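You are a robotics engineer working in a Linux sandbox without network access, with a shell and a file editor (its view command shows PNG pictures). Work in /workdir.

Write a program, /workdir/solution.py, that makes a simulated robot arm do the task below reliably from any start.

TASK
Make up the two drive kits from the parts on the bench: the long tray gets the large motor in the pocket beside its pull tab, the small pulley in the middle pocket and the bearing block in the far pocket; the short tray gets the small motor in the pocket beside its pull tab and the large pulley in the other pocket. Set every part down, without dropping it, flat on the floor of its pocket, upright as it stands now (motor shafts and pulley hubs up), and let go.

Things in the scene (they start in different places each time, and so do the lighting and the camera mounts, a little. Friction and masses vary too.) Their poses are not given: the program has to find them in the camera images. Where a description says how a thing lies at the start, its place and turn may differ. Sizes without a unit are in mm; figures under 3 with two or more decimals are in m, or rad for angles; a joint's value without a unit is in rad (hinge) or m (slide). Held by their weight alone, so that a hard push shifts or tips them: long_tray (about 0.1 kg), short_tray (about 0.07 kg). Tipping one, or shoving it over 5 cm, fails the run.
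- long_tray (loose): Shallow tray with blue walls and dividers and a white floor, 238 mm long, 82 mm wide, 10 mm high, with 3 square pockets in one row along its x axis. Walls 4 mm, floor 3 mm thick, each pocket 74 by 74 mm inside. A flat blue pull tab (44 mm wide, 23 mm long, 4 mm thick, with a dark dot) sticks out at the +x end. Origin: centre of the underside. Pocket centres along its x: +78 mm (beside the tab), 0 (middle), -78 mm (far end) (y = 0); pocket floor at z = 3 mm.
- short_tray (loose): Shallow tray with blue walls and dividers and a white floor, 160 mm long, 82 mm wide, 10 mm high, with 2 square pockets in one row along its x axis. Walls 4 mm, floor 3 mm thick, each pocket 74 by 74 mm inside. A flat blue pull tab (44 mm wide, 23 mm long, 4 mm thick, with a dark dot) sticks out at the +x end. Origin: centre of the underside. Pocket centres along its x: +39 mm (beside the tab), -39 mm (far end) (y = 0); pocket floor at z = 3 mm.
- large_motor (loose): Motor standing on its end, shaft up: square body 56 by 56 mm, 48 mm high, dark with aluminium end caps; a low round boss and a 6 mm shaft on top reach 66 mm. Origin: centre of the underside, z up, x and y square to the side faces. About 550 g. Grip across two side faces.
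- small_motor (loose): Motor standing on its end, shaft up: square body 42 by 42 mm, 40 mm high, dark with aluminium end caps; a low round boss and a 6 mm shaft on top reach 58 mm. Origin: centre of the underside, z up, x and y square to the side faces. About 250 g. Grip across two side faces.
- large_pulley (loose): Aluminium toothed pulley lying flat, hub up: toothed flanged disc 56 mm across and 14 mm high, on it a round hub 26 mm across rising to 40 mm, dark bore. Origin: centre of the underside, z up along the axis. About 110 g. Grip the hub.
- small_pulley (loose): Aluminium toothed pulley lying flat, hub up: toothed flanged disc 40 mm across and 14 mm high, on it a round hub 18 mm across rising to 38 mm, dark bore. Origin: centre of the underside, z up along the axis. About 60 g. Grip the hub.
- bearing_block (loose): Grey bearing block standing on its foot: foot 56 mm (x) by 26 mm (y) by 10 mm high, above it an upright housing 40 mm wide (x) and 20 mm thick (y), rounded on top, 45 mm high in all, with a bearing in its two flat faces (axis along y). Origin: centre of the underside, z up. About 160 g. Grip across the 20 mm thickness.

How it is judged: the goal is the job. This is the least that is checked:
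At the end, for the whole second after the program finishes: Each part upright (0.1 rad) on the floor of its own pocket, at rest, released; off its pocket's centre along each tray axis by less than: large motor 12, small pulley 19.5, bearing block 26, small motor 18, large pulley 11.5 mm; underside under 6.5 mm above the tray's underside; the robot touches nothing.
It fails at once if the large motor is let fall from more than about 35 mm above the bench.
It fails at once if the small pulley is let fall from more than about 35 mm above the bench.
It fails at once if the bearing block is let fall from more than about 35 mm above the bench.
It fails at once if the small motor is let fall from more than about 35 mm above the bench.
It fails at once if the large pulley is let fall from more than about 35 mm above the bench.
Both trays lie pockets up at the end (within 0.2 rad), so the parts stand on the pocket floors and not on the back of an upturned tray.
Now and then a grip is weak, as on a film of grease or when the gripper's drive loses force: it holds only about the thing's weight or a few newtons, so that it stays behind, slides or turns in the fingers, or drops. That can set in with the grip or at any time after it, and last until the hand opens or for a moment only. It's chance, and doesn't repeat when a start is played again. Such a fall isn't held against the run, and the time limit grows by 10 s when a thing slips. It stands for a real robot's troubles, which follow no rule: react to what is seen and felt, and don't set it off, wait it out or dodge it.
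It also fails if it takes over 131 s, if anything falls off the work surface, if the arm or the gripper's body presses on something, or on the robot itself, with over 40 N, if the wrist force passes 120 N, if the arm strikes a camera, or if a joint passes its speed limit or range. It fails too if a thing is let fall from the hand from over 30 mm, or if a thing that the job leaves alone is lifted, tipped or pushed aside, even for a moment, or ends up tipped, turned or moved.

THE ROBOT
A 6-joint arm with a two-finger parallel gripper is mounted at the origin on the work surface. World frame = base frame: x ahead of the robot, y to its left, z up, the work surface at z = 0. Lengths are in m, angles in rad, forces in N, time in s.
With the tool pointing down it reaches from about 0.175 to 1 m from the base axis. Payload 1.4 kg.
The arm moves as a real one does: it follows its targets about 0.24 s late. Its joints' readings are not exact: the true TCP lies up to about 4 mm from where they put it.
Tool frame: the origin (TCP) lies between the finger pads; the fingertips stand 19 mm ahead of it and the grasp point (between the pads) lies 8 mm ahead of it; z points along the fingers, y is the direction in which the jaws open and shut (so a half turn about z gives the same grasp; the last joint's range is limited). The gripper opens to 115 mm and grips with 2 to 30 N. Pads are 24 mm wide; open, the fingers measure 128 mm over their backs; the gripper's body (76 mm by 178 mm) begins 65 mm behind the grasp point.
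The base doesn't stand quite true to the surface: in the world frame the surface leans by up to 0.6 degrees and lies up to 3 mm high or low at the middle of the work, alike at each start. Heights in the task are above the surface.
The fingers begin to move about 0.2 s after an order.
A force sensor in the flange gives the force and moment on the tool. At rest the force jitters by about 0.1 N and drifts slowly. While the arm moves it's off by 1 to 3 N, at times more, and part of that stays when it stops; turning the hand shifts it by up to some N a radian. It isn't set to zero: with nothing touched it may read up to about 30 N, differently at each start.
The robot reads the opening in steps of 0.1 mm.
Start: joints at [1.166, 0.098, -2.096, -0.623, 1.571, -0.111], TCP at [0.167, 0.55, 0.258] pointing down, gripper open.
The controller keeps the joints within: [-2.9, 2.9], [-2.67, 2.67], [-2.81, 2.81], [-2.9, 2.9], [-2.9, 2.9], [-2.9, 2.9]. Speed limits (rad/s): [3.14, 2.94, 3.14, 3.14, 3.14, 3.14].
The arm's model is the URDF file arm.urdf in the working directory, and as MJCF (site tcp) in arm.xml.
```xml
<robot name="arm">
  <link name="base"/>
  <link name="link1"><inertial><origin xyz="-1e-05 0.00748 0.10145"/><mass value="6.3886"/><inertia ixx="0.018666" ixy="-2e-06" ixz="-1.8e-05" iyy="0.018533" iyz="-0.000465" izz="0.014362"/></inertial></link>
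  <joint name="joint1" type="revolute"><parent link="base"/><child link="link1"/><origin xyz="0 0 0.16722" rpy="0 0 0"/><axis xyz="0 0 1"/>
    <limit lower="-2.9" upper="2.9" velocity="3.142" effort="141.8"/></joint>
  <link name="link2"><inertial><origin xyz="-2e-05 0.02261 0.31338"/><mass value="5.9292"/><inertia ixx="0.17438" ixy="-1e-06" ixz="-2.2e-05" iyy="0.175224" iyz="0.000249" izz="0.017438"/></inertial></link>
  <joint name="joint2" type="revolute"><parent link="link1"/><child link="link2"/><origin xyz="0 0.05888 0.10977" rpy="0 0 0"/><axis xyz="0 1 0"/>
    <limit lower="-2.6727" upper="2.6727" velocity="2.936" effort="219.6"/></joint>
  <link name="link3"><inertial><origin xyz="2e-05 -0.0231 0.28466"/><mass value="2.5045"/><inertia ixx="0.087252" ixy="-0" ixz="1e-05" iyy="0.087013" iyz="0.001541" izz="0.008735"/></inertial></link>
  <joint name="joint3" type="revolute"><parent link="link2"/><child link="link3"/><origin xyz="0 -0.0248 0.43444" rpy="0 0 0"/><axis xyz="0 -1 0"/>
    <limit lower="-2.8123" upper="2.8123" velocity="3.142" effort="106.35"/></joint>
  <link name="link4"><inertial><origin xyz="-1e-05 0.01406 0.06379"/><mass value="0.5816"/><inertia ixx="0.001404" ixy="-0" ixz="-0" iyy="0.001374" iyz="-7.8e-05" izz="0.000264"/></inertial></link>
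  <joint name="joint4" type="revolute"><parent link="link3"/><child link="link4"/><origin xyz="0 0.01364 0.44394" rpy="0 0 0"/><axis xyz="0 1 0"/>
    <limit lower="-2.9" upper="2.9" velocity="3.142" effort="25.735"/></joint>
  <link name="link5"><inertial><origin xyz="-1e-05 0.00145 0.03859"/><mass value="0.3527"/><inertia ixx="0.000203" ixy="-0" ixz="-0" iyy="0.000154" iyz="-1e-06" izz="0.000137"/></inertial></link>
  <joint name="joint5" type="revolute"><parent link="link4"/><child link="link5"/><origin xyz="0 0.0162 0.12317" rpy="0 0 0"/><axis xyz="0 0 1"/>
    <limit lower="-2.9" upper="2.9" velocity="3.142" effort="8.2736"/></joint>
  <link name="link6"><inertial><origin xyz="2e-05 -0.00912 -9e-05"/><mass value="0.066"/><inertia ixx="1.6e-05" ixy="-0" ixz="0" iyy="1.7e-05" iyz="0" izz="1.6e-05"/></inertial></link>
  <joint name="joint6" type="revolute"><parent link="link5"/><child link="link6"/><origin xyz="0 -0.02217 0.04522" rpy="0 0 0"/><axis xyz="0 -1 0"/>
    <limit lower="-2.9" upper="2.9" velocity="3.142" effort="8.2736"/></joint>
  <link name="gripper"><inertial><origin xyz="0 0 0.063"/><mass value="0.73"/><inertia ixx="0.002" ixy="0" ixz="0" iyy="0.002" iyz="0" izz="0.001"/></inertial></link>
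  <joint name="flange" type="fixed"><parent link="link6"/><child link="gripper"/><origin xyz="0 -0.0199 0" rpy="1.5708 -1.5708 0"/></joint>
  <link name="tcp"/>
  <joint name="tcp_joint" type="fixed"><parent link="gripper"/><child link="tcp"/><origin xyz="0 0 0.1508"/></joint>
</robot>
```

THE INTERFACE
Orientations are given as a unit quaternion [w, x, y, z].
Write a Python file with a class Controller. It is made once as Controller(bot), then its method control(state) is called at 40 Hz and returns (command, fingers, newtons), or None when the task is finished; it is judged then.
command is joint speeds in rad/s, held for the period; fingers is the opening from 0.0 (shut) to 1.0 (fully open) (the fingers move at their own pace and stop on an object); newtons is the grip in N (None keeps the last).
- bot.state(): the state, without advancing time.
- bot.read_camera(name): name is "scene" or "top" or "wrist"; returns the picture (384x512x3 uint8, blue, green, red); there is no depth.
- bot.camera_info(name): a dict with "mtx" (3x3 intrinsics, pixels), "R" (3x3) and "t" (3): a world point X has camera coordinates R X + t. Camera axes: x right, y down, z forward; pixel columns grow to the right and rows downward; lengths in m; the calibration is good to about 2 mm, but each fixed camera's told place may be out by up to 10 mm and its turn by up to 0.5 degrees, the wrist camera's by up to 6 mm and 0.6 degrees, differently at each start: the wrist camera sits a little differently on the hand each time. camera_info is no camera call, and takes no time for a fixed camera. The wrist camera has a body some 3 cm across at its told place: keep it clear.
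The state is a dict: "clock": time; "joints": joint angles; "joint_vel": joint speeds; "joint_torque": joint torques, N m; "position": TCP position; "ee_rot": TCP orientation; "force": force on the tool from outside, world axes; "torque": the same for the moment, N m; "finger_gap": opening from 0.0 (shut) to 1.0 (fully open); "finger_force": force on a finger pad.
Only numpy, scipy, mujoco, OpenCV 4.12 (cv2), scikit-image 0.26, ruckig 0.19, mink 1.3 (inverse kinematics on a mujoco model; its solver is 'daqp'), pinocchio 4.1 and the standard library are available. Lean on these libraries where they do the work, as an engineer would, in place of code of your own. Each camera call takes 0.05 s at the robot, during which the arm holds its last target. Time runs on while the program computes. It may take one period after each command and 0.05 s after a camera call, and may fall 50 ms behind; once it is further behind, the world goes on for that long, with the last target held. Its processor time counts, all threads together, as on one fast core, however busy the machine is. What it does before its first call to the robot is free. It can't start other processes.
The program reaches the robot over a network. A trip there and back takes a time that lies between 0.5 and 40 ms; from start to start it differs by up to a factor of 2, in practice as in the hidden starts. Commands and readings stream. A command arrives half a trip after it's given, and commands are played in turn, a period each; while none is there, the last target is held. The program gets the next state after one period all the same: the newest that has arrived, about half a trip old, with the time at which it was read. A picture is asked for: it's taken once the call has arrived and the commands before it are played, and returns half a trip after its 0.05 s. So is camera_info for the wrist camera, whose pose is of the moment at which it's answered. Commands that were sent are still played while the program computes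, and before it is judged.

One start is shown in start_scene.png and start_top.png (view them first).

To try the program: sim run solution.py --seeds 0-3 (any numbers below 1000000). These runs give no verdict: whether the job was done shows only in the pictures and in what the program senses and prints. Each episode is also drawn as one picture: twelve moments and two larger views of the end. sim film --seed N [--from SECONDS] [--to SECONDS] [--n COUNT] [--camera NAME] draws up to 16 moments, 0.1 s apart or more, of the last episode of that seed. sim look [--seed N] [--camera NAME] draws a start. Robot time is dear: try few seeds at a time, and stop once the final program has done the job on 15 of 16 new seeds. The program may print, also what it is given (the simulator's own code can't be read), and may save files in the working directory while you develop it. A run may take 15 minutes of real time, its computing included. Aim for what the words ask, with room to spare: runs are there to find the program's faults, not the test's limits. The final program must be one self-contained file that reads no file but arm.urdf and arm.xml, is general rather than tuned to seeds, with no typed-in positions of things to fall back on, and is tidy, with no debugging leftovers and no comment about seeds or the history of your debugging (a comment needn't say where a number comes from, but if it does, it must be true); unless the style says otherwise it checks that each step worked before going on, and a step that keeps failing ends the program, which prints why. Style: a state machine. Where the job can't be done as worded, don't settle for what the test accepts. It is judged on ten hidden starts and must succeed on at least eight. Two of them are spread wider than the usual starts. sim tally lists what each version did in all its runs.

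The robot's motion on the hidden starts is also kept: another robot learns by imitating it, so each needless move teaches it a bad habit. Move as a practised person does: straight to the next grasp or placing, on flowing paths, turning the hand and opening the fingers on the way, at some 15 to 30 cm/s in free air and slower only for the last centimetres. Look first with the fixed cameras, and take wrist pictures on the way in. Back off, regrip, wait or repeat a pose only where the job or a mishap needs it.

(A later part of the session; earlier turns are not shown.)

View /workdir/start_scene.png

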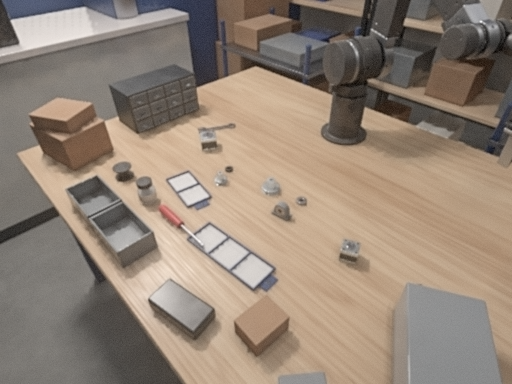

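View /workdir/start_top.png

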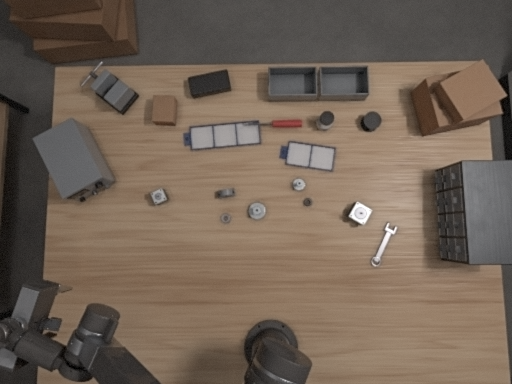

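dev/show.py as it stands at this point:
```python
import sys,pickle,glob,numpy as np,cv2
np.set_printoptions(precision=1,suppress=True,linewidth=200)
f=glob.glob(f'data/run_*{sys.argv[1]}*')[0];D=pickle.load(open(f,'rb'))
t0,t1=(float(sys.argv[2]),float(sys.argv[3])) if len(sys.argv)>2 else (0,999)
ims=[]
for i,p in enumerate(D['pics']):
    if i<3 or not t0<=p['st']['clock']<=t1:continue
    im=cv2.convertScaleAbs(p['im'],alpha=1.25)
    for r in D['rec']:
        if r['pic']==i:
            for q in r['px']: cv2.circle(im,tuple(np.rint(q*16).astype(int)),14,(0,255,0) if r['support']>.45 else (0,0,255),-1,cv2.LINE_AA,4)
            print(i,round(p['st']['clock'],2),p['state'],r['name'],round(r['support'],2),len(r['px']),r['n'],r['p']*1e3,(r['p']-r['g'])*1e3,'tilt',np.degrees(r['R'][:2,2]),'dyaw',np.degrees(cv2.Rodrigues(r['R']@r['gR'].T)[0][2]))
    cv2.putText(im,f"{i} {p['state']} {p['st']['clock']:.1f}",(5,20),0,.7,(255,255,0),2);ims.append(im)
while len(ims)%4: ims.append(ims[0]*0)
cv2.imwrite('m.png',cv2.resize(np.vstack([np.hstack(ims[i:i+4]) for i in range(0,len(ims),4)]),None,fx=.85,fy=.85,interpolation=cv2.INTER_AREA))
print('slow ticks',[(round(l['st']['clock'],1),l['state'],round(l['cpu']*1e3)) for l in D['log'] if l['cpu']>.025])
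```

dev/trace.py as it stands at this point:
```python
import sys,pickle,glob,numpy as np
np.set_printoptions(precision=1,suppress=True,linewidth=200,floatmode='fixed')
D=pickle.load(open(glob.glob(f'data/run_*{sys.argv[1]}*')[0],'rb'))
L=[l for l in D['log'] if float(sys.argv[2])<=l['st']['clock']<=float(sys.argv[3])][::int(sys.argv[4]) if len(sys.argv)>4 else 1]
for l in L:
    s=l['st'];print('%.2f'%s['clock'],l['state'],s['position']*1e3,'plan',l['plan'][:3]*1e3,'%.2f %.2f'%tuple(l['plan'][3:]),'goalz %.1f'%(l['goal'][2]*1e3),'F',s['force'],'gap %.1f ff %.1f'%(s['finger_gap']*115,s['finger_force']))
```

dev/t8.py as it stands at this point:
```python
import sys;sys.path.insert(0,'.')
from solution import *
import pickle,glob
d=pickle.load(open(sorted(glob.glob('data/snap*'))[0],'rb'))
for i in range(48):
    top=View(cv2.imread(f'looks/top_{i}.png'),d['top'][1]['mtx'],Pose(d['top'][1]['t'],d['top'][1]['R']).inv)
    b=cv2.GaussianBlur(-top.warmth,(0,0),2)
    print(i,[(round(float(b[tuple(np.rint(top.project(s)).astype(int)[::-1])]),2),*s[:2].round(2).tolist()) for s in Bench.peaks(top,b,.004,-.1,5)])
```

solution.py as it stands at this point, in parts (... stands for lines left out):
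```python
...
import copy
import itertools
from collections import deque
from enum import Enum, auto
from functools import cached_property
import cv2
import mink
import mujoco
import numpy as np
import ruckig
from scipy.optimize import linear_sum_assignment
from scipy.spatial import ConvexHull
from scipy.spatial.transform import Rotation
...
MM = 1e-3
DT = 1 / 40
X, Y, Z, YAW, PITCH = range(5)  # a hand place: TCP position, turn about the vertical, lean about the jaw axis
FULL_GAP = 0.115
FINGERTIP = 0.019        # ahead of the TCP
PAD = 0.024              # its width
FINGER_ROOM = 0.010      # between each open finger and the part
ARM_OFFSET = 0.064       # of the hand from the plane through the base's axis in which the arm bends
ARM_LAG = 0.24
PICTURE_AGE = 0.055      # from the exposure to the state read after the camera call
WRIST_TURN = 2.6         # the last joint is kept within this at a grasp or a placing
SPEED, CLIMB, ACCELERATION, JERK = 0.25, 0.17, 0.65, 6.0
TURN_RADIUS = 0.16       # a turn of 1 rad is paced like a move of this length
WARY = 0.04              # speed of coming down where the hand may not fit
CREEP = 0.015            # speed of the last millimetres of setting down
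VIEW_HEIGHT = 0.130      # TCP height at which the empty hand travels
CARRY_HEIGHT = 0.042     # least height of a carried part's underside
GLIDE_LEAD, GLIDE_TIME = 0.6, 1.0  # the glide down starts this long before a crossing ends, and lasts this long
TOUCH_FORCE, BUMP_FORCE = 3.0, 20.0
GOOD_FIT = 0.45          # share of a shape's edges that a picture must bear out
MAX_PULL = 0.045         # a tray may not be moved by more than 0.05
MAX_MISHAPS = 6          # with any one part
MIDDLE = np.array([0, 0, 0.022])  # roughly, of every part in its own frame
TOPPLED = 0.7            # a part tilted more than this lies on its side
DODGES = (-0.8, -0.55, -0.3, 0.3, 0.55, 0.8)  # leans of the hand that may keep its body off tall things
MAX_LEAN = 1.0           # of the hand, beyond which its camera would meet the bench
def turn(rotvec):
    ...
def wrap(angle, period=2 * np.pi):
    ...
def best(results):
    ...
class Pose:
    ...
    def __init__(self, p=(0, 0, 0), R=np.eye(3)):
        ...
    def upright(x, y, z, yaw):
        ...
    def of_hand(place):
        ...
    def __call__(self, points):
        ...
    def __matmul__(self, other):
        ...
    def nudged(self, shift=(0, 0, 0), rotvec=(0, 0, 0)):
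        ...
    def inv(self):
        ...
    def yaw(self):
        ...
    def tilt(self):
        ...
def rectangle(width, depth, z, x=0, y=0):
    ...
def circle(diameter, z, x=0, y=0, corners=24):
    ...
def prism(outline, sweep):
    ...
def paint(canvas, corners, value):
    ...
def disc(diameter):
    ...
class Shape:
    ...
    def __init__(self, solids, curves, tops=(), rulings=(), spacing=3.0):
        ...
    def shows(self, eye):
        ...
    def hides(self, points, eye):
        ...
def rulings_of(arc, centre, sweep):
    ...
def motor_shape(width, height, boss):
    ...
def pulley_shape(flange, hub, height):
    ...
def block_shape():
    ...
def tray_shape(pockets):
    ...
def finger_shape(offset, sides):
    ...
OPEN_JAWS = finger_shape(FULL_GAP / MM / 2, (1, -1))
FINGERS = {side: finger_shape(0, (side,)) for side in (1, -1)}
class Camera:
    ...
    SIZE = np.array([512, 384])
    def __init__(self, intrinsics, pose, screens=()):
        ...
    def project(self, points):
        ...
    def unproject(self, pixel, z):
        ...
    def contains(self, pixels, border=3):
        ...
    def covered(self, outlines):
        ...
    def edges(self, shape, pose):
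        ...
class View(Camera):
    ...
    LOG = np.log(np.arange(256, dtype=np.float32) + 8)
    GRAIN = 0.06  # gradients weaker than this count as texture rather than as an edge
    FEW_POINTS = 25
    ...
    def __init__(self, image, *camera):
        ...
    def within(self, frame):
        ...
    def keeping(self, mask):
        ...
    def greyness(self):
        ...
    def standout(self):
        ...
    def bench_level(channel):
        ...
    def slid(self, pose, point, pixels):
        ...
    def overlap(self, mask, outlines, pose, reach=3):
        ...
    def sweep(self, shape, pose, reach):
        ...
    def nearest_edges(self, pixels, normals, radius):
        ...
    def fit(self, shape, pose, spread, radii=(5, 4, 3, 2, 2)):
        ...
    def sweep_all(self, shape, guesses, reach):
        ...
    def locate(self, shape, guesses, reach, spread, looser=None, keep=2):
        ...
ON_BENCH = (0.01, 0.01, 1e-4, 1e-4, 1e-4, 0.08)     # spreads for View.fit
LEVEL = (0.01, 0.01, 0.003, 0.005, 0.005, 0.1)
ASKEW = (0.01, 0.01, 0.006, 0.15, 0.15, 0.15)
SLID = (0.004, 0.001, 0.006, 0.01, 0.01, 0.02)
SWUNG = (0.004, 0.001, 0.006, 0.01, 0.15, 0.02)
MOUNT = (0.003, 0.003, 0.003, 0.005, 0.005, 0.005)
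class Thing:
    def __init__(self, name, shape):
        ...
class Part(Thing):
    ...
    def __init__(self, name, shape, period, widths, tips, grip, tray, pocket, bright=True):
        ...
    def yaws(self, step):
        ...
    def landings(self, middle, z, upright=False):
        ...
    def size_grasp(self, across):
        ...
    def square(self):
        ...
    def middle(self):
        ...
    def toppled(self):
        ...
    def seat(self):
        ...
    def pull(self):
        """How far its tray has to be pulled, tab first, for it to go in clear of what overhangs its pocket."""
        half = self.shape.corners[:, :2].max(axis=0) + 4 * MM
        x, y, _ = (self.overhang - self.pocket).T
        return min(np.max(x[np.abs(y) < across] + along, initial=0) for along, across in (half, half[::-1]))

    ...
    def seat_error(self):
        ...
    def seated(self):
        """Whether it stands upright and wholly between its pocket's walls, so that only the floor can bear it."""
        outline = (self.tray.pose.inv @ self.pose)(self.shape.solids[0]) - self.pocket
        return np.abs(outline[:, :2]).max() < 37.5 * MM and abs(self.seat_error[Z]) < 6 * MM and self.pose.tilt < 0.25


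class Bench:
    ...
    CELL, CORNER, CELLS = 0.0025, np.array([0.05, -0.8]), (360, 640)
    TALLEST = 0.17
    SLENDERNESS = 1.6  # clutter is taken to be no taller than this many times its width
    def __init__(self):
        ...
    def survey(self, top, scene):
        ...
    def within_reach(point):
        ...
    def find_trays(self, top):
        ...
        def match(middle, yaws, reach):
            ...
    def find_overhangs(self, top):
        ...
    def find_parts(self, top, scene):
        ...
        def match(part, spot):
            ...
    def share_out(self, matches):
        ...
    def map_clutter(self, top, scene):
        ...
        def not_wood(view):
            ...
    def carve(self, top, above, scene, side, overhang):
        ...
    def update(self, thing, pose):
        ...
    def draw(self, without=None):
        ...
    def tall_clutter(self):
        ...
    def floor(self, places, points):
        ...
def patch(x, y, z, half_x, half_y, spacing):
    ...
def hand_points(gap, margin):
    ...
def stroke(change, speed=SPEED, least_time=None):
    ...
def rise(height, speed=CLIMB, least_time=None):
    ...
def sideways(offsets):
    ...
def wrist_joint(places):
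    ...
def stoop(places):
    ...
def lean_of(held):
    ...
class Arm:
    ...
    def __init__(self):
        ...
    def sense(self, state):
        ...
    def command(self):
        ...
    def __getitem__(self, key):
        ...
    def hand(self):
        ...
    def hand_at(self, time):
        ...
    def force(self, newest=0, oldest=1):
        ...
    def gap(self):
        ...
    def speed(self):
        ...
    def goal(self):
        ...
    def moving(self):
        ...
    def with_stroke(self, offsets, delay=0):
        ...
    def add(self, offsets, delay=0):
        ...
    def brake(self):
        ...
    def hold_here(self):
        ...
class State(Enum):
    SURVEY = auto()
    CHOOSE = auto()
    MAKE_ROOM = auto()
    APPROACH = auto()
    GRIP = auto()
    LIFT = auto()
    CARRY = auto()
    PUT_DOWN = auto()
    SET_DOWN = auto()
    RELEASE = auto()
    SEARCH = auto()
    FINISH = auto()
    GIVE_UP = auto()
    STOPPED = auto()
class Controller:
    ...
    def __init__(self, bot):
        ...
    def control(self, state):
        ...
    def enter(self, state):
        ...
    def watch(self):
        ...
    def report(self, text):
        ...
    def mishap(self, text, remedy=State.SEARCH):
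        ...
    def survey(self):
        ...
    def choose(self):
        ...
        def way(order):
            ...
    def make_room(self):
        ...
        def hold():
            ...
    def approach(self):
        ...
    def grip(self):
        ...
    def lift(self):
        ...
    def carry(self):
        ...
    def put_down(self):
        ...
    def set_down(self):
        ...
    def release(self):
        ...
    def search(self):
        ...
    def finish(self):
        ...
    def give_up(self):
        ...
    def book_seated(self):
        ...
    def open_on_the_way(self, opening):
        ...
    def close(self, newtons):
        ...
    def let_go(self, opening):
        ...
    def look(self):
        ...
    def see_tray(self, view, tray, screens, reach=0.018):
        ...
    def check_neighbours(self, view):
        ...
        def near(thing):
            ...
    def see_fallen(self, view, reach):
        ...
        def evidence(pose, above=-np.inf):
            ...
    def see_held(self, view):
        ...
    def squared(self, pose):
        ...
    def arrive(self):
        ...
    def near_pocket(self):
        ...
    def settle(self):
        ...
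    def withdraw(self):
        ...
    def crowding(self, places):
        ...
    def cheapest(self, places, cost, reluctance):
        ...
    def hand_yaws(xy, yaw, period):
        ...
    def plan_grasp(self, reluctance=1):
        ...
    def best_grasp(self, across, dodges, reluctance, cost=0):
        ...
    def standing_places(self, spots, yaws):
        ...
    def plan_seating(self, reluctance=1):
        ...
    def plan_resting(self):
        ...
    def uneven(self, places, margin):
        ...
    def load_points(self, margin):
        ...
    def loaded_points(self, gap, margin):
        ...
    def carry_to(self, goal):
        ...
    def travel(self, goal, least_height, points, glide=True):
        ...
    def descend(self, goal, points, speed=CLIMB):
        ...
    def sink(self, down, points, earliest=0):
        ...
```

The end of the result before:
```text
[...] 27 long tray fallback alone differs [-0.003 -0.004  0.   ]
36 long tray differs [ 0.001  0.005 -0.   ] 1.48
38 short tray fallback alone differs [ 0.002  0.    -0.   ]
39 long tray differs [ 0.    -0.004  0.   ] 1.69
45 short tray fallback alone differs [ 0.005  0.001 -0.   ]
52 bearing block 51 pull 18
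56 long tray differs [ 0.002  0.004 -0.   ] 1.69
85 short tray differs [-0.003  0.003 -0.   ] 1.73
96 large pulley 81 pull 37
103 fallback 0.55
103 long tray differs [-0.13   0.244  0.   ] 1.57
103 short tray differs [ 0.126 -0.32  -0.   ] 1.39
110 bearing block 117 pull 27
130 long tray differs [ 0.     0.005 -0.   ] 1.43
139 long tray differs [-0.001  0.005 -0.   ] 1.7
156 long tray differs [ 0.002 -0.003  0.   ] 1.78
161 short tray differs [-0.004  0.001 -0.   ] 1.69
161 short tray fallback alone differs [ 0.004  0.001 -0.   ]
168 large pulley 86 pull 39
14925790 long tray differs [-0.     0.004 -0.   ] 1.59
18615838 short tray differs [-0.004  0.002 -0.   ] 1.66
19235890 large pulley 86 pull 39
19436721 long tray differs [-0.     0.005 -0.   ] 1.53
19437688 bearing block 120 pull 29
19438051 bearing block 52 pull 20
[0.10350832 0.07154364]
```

```bash
cd /workdir && sim run dev/dbg.py --seeds 5001,110; sim tally | tail -2
```

```text
seed 5001: ran (43.63 s, 0.87 s of it while the program computed)
  peaks (forces smoothed over 0.04 s; joint_speed as a share of its limit): {'wrist_N': 14.56, 'joint_speed': 0.5}
  printed:
    tag 19914982_30392
      8.1 s  large motor: seated, -0.6 and -2.5 mm off the centre
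     14.8 s  small motor: seated, +0.1 and -2.4 mm off the centre
     20.7 s  small pulley: seated, -0.7 and -2.9 mm off the centre
     23.8 s  bearing block: the grip has gone weak
     28.9 s  bearing block: seated, -2.1 and -2.5 mm off the centre
     28.9 s  large pulley: something lies over its pocket; pulling the short tray 39 mm
     41.3 s  large pulley: seated, -1.3 and -2.7 mm off the centre
     42.3 s  both kits are made up
seed 110: ran (40.17 s, 1.02 s of it while the program computed)
  peaks (forces smoothed over 0.04 s; joint_speed as a share of its limit): {'wrist_N': 14.65, 'joint_speed': 0.42}
  printed:
    tag 19915060_30393
      8.2 s  small pulley: seated, -0.1 and -2.7 mm off the centre
     15.1 s  large pulley: seated, -1.8 and -3.2 mm off the centre
     21.3 s  small motor: seated, -1.2 and -2.8 mm off the centre
     27.4 s  large motor: seated, +0.8 and -3.2 mm off the centre
     27.4 s  bearing block: something lies over its pocket; pulling the long tray 29 mm
     37.8 s  bearing block: seated, -0.0 and -2.3 mm off the centre
     38.9 s  both kits are made up
seed 110 drawn, picture: /workdir/pics/film_60_110.png
seed 5001 drawn, picture: /workdir/pics/film_60_5001.png
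2 run
version 9, solution.py: 4 runs, on seeds 5000-5003; peak wrist force 42 N, highest fall 3 mm, largest shift of a thing to be left alone 53 mm
The program as it stands hasn't run.
```

```bash
cd /workdir && sim tally | tail -5; OMP_NUM_THREADS=1 python dev/show.py 19914982 29 42 | cut -c1-170; cp m.png ma.png;  OMP_NUM_THREADS=1 python dev/show.py 19915060 27.5 40| cut -c1-170; python -c "
import cv2,numpy as np
cv2.imwrite('m.png',np.vstack([cv2.imread('ma.png'),cv2.imread('m.png')]))"; OMP_NUM_THREADS=1 python dev/trace.py 19914982 30.5 34.5 6
```

View /workdir/m.png

```text
version 6, dev/topple.py: 2 runs, on seeds 5; peak wrist force 34 N, highest fall 0 mm, largest shift of a thing to be left alone 0 mm
version 7, dev/topple.py: 1 runs, on seeds 5; peak wrist force 33 N, highest fall 2 mm, largest shift of a thing to be left alone 0 mm
version 8, dev/dbg.py: 10 runs, on seeds 32,41,89,110,140,143,161,5001,5003; peak wrist force 57 N, highest fall 0 mm, largest shift of a thing to be left alone 1 mm
version 9, solution.py: 4 runs, on seeds 5000-5003; peak wrist force 42 N, highest fall 3 mm, largest shift of a thing to be left alone 53 mm
The program as it stands hasn't run.
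20 30.81 MAKE_ROOM short tray 0.78 219 26 [703.   17.   -6.5] [-1.5 -0.4 -1. ] tilt [0.1 0.1] dyaw [0.1]
21 34.01 MAKE_ROOM short tray 0.84 148 4 [702.2  56.7  -5.8] [ 1.5 -0.   0.7] tilt [ 0.2 -0. ] dyaw [-0.1]
22 36.67 APPROACH large pulley 0.69 116 1 [ 606.9 -304.7   -5.1] [ 1.4  0.5 -0.8] tilt [ 0.1 -0. ] dyaw [0.3]
23 38.24 LIFT large pulley 0.73 93 1 [-1.3  0.3 46.4] [-0.3  0.3  1. ] tilt [ 0.1 -0.2] dyaw [-0.]
24 39.74 CARRY large pulley 0.69 90 1 [-1.2  0.3 46.2] [ 0.2 -0.  -0.2] tilt [ 0.1 -0.3] dyaw [-0.]
24 39.74 CARRY short tray 0.73 131 4 [702.9  56.3  -6.5] [ 0.7 -0.5 -0.7] tilt [ 0.1 -0. ] dyaw [0.]
25 41.17 RELEASE short tray 0.79 126 4 [703.4  57.   -6.1] [0.5 0.7 0.4] tilt [ 0.1 -0.1] dyaw [-0.]
25 41.17 RELEASE large pulley 0.67 97 1 [708.4  16.9  -2.1] [ 1.4 -0.3  0.3] tilt [0. 0.] dyaw [0.8]
slow ticks [(0.0, 'SURVEY', 912), (3.1, 'APPROACH', 38), (19.2, 'CARRY', 26), (20.7, 'RELEASE', 34), (22.3, 'APPROACH', 26), (27.5, 'CARRY', 27), (28.9, 'RELEASE', 27), (
19 28.23 MAKE_ROOM long tray 0.83 145 26 [686.8  96.9  -4.6] [-0.3  0.5  0.1] tilt [0.1 0.1] dyaw [-0.1]
20 31.33 MAKE_ROOM long tray 0.74 90 4 [687.5 126.7  -4. ] [ 1.2 -0.5  0.6] tilt [0.1 0.1] dyaw [-0.1]
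21 33.1 APPROACH bearing block 0.66 105 5 [516.4 188.9  -3.2] [0.3 3.2 0.7] tilt [-0.  0.] dyaw [4.3]
22 34.87 LIFT bearing block 0.75 84 1 [-0.9 -0.5 41.9] [-0.8 -0.5 -0. ] tilt [ 0.  -0.1] dyaw [0.1]
23 36.15 CARRY bearing block 0.76 84 1 [-1.2 -0.6 42.1] [-0.3 -0.1  0.2] tilt [ 0.1 -0. ] dyaw [0.]
23 36.15 CARRY long tray 0.75 240 4 [689.4 127.3  -4.2] [ 1.9  0.6 -0.1] tilt [0.1 0.1] dyaw [0.1]
24 37.68 RELEASE long tray 0.72 212 4 [690.2 127.2  -4.5] [ 0.7 -0.1 -0.4] tilt [ 0.3 -0. ] dyaw [-0.2]
24 37.68 RELEASE bearing block 0.72 130 1 [693.7  49.2  -1.2] [ 1.2 -0.1  0.7] tilt [ 0. -0.] dyaw [-0.1]
slow ticks [(0.0, 'SURVEY', 1065), (28.4, 'MAKE_ROOM', 29)]
30.50 MAKE_ROOM [674.1   3.3 127.7] plan [697.3  48.6 113.2] -1.52 0.00 goalz 17.5 F [-5.2  6.3  9.1] gap 102.0 ff 0.0
30.65 MAKE_ROOM [689.5  30.5 121.6] plan [702.1  57.0 106.0] -1.51 0.00 goalz 17.5 F [-4.8  6.5  8.3] gap 102.0 ff 0.0
30.86 MAKE_ROOM [699.7  51.3 108.8] plan [702.3  57.4  98.7] -1.51 0.00 goalz 17.5 F [-4.6  6.9  8.0] gap 102.0 ff 0.0
31.01 MAKE_ROOM [701.6  55.2 103.0] plan [702.3  57.4  91.5] -1.51 0.00 goalz 17.5 F [-5.2  6.9  8.1] gap 102.0 ff 0.0
31.16 MAKE_ROOM [702.8  56.3  97.6] plan [701.2  57.1  84.4] -1.51 0.00 goalz 16.5 F [-5.3  7.2  8.1] gap 102.0 ff 0.0
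31.31 MAKE_ROOM [703.0  56.7  90.4] plan [700.8  57.0  70.0] -1.51 0.00 goalz 16.5 F [-5.5  5.9  8.0] gap 102.0 ff 0.0
31.46 MAKE_ROOM [703.0  56.8  81.1] plan [700.8  57.0  45.4] -1.51 0.00 goalz 16.5 F [-6.0  7.4  9.1] gap 102.0 ff 0.0
31.61 MAKE_ROOM [702.1  56.9  61.7] plan [700.8  57.0  24.2] -1.51 0.00 goalz 16.5 F [-6.3  5.6  8.5] gap 102.0 ff 0.0
31.76 MAKE_ROOM [700.6  57.0  37.3] plan [700.8  57.0  16.6] -1.51 0.00 goalz 16.5 F [-4.4  7.7  7.3] gap 102.0 ff 0.0
31.91 MAKE_ROOM [700.6  57.0  22.1] plan [700.8  57.0  16.5] -1.51 0.00 goalz 16.5 F [-4.8  6.2  7.3] gap 102.0 ff 0.0
32.06 MAKE_ROOM [701.5  57.0  18.9] plan [700.8  57.0  16.5] -1.51 0.00 goalz 16.5 F [-5.8  6.8  8.0] gap 102.0 ff 0.0
32.21 MAKE_ROOM [702.2  56.9  19.0] plan [700.8  57.0  16.5] -1.51 0.00 goalz 16.5 F [-5.1  6.5  8.0] gap 102.0 ff 0.0
32.36 MAKE_ROOM [702.1  57.0  18.3] plan [700.8  57.0  16.5] -1.51 0.00 goalz 16.5 F [-5.0  6.6  8.7] gap 98.6 ff 0.0
32.51 MAKE_ROOM [701.9  57.1  17.7] plan [700.8  57.0  16.5] -1.51 0.00 goalz 16.5 F [-6.5  6.6 12.5] gap 81.8 ff 10.0
32.66 MAKE_ROOM [701.9  57.1  17.7] plan [700.6  60.1  16.5] -1.51 0.00 goalz 16.5 F [-7.3  6.6 11.6] gap 81.8 ff 10.0
32.81 MAKE_ROOM [702.0  57.8  17.7] plan [700.1  69.0  16.5] -1.51 0.00 goalz 16.5 F [-5.5  4.4 10.7] gap 81.8 ff 10.0
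32.96 MAKE_ROOM [701.9  63.4  17.7] plan [699.6  78.0  16.5] -1.51 0.00 goalz 16.5 F [-4.2  4.9 11.0] gap 81.8 ff 10.0
33.11 MAKE_ROOM [701.4  72.0  17.7] plan [699.0  87.0  16.5] -1.51 0.00 goalz 16.5 F [-4.7  3.7 11.3] gap 81.8 ff 10.0
33.26 MAKE_ROOM [700.9  80.9  17.8] plan [698.6  95.3  16.5] -1.51 0.00 goalz 16.5 F [-5.6  4.2 14.5] gap 81.8 ff 10.1
33.41 MAKE_ROOM [700.4  89.5  17.8] plan [698.5  96.7  16.5] -1.51 0.00 goalz 16.5 F [-4.9  3.6 13.4] gap 81.8 ff 10.1
33.56 MAKE_ROOM [700.1  94.9  17.8] plan [698.5  96.7  16.5] -1.51 0.00 goalz 16.5 F [-5.0  4.9 13.6] gap 81.8 ff 10.1
33.71 MAKE_ROOM [700.0  96.5  17.8] plan [698.5  96.7  16.5] -1.51 0.00 goalz 16.5 F [-5.1  4.3 12.5] gap 81.8 ff 10.1
33.86 MAKE_ROOM [700.0  96.9  17.8] plan [698.5  96.7  16.5] -1.51 0.00 goalz 16.5 F [-5.0  4.0 13.1] gap 81.8 ff 10.1
34.06 MAKE_ROOM [699.1  97.6  16.5] plan [698.5  96.7  16.6] -1.51 0.00 goalz 16.5 F [-5.5  6.6  8.1] gap 100.6 ff 0.0
34.21 APPROACH [699.1  97.6  16.5] plan [698.5  96.7  23.7] -1.51 0.00 goalz 0.0 F [-5.4  6.6  8.1] gap 101.9 ff 0.0
34.36 APPROACH [698.3  97.4  18.1] plan [698.5  96.7  44.5] -1.51 0.00 goalz 0.0 F [-5.0  7.0  8.1] gap 102.0 ff 0.0
```

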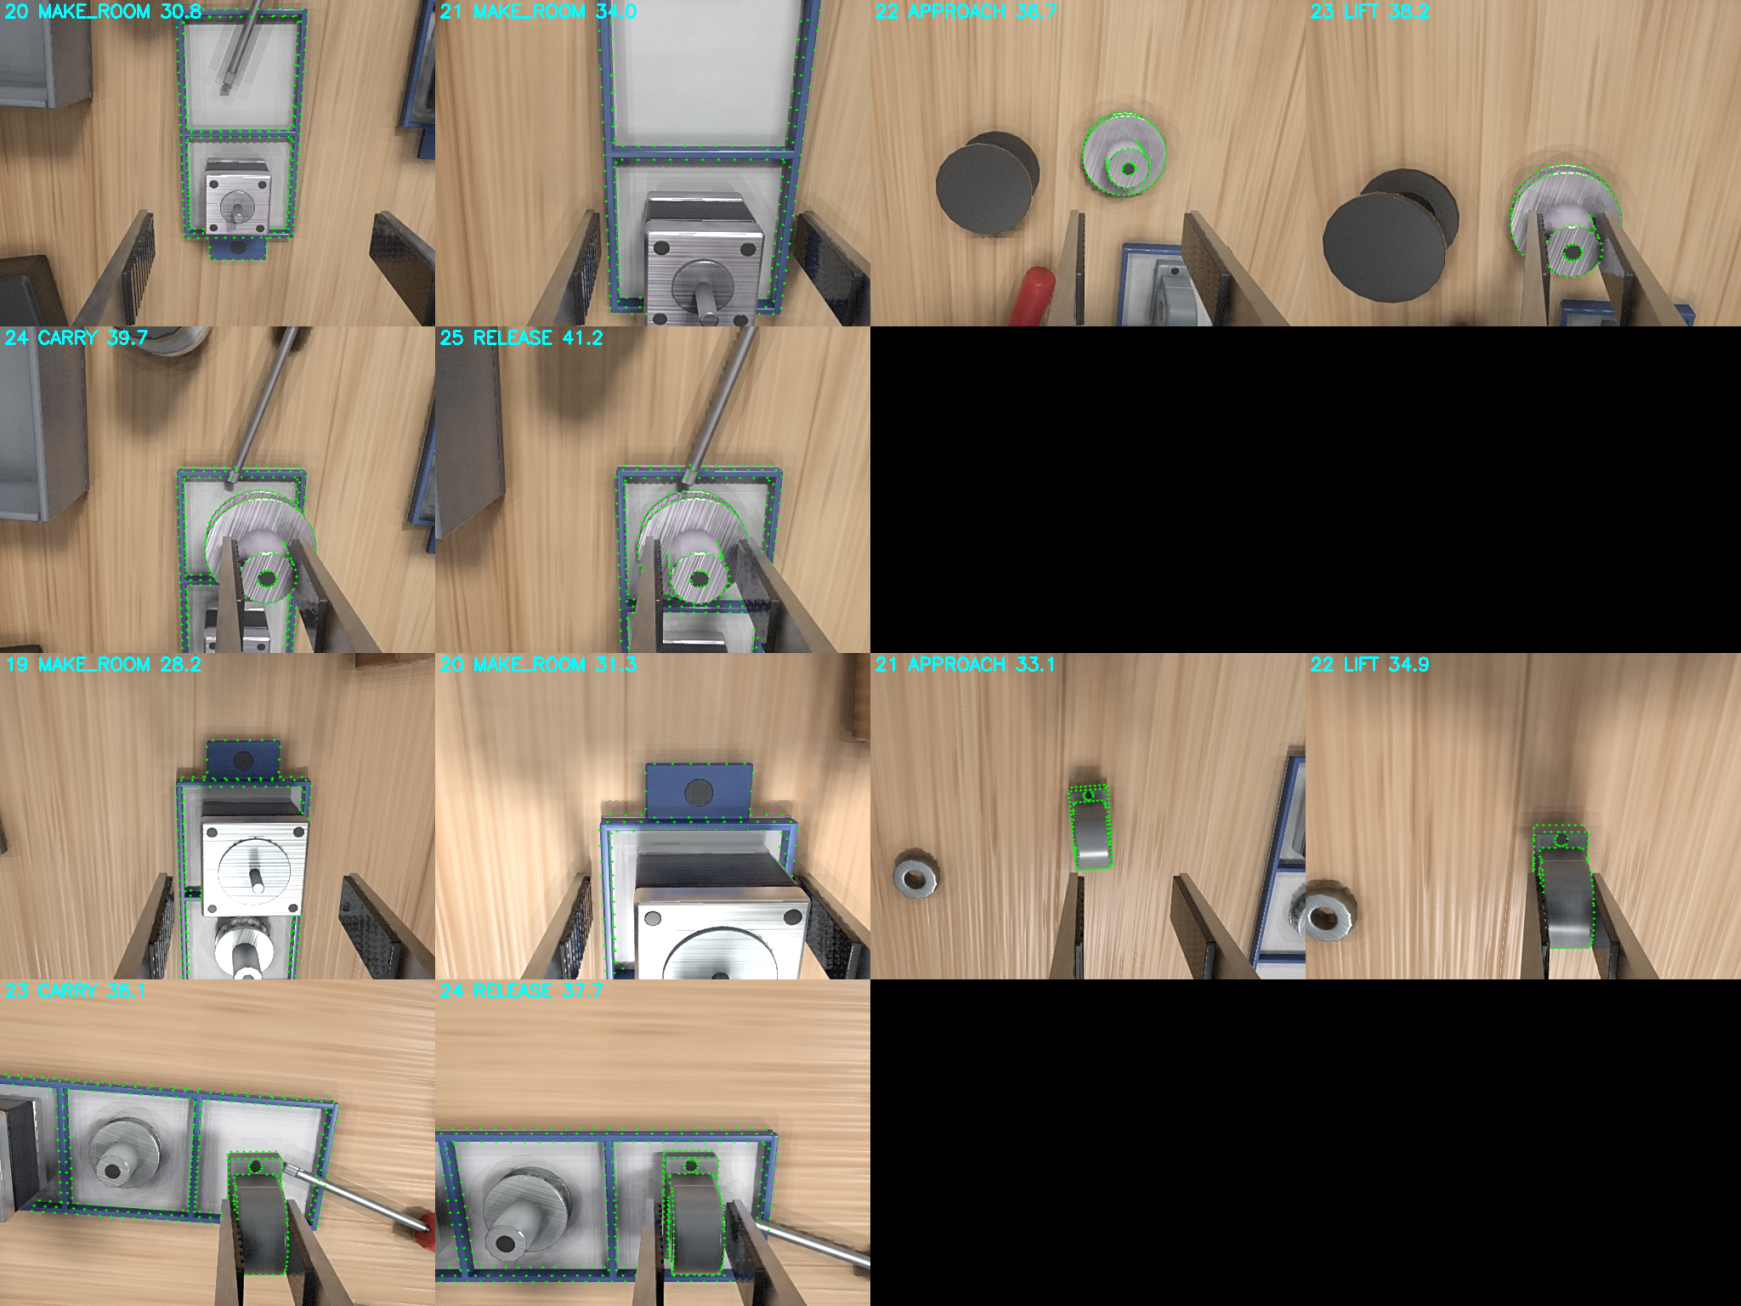

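```bash
cd /workdir && python - <<'E'
s=open('solution.py').read()
def rep(a,b):
    global s
    assert s.count(a)==1,(s.count(a),a)
    s=s.replace(a,b)
rep("half = self.shape.corners[:, :2].max(axis=0) + 4 * MM","half = self.shape.corners[:, :2].max(axis=0) + 5.5 * MM")
rep("abs(self.seat_error[Z]) < 6 * MM","abs(self.seat_error[Z]) < 8 * MM")
open('solution.py','w').write(s)
E
cat > dev/t22.py <<'E'
import sys;sys.path.insert(0,'.');sys.path.insert(0,'dev')
from solution import *
import pickle,glob,v3
d=pickle.load(open(sorted(glob.glob('data/snap*'))[0],'rb'));c=d['top'][1]
for i in range(169):
    top=View(cv2.imread(f'looks/top_{i}.png'),c['mtx'],Pose(c['t'],c['R']).inv);far=Camera(top.K,Pose((5,5,-1)))
    B,O=Bench(),v3.Bench()
    for b in(B,O): b.find_trays(top);b.find_parts(top,far)
    for a,b in zip(B.parts,O.parts):
        if a.pose is None or np.linalg.norm(a.pose.p-b.pose.p)>.006: print(i,a.name,a.pose and a.pose.p,b.pose.p)
print('done')
E
OMP_NUM_THREADS=1 python dev/t22.py; md5sum solution.py; sim run solution.py --seeds 6000-6003; sim tally | tail -1
```

```text
done
9d4226e2b0f5b8db96afd3e0fd3c4304  solution.py
seed 6000: ran (38.22 s, 0.81 s of it while the program computed)
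  peaks (forces smoothed over 0.04 s; joint_speed as a share of its limit): {'wrist_N': 12.1, 'joint_speed': 0.33}
  printed:
      8.2 s  large pulley: seated, -0.5 and -0.6 mm off the centre
     14.0 s  small motor: seated, -1.2 and -3.3 mm off the centre
     16.8 s  bearing block: the grip has gone weak
     22.7 s  bearing block: seated, +0.1 and -3.2 mm off the centre
     30.2 s  small pulley: seated, +0.1 and -3.8 mm off the centre
     35.8 s  large motor: seated, +0.3 and -3.0 mm off the centre
     36.9 s  both kits are made up
seed 6001: ran (43.72 s, 0.99 s of it while the program computed)
  peaks (forces smoothed over 0.04 s; joint_speed as a share of its limit): {'wrist_N': 17.58, 'joint_speed': 0.44}
  printed:
      8.3 s  large motor: seated, +1.4 and -2.4 mm off the centre
     11.5 s  large pulley: the grip has gone weak
     15.7 s  large pulley: the grip has gone weak
     21.4 s  large pulley: seated, -0.2 and -3.0 mm off the centre
     27.9 s  small motor: seated, -1.8 and -3.9 mm off the centre
     35.1 s  bearing block: seated, -0.2 and -3.8 mm off the centre
     41.3 s  small pulley: seated, -0.3 and -1.7 mm off the centre
     42.4 s  both kits are made up
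seed 6002: ran (38.21 s, 0.85 s of it while the program computed)
  peaks (forces smoothed over 0.04 s; joint_speed as a share of its limit): {'wrist_N': 8.8, 'joint_speed': 0.5}
  printed:
      8.7 s  large motor: seated, -1.3 and -2.9 mm off the centre
     15.1 s  small motor: seated, +0.9 and -3.1 mm off the centre
     18.2 s  small pulley: the grip has gone weak
     23.7 s  small pulley: seated, -1.8 and -1.9 mm off the centre
     29.1 s  bearing block: seated, -1.8 and -2.9 mm off the centre
     35.8 s  large pulley: seated, +0.4 and -3.7 mm off the centre
     36.9 s  both kits are made up
seed 6003: ran (35.15 s, 0.95 s of it while the program computed)
  peaks (forces smoothed over 0.04 s; joint_speed as a share of its limit): {'wrist_N': 11.0, 'joint_speed': 0.39}
  printed:
      8.9 s  bearing block: seated, -1.8 and -2.9 mm off the centre
     15.4 s  large motor: seated, -1.5 and -2.3 mm off the centre
     20.8 s  small pulley: seated, -1.2 and -2.7 mm off the centre
     26.9 s  small motor: seated, -0.5 and -2.5 mm off the centre
     32.8 s  large pulley: seated, +0.1 and -3.4 mm off the centre
     33.9 s  both kits are made up
seed 6000 drawn, picture: /workdir/pics/film_64_6000.png
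seed 6001 drawn, picture: /workdir/pics/film_64_6001.png
seed 6002 drawn, picture: /workdir/pics/film_64_6002.png
seed 6003 drawn, picture: /workdir/pics/film_64_6003.png
4 run
version 10, solution.py as it stands: 4 runs, on seeds 6000-6003; peak wrist force 18 N, highest fall 0 mm, largest shift of a thing to be left alone 0 mm
```

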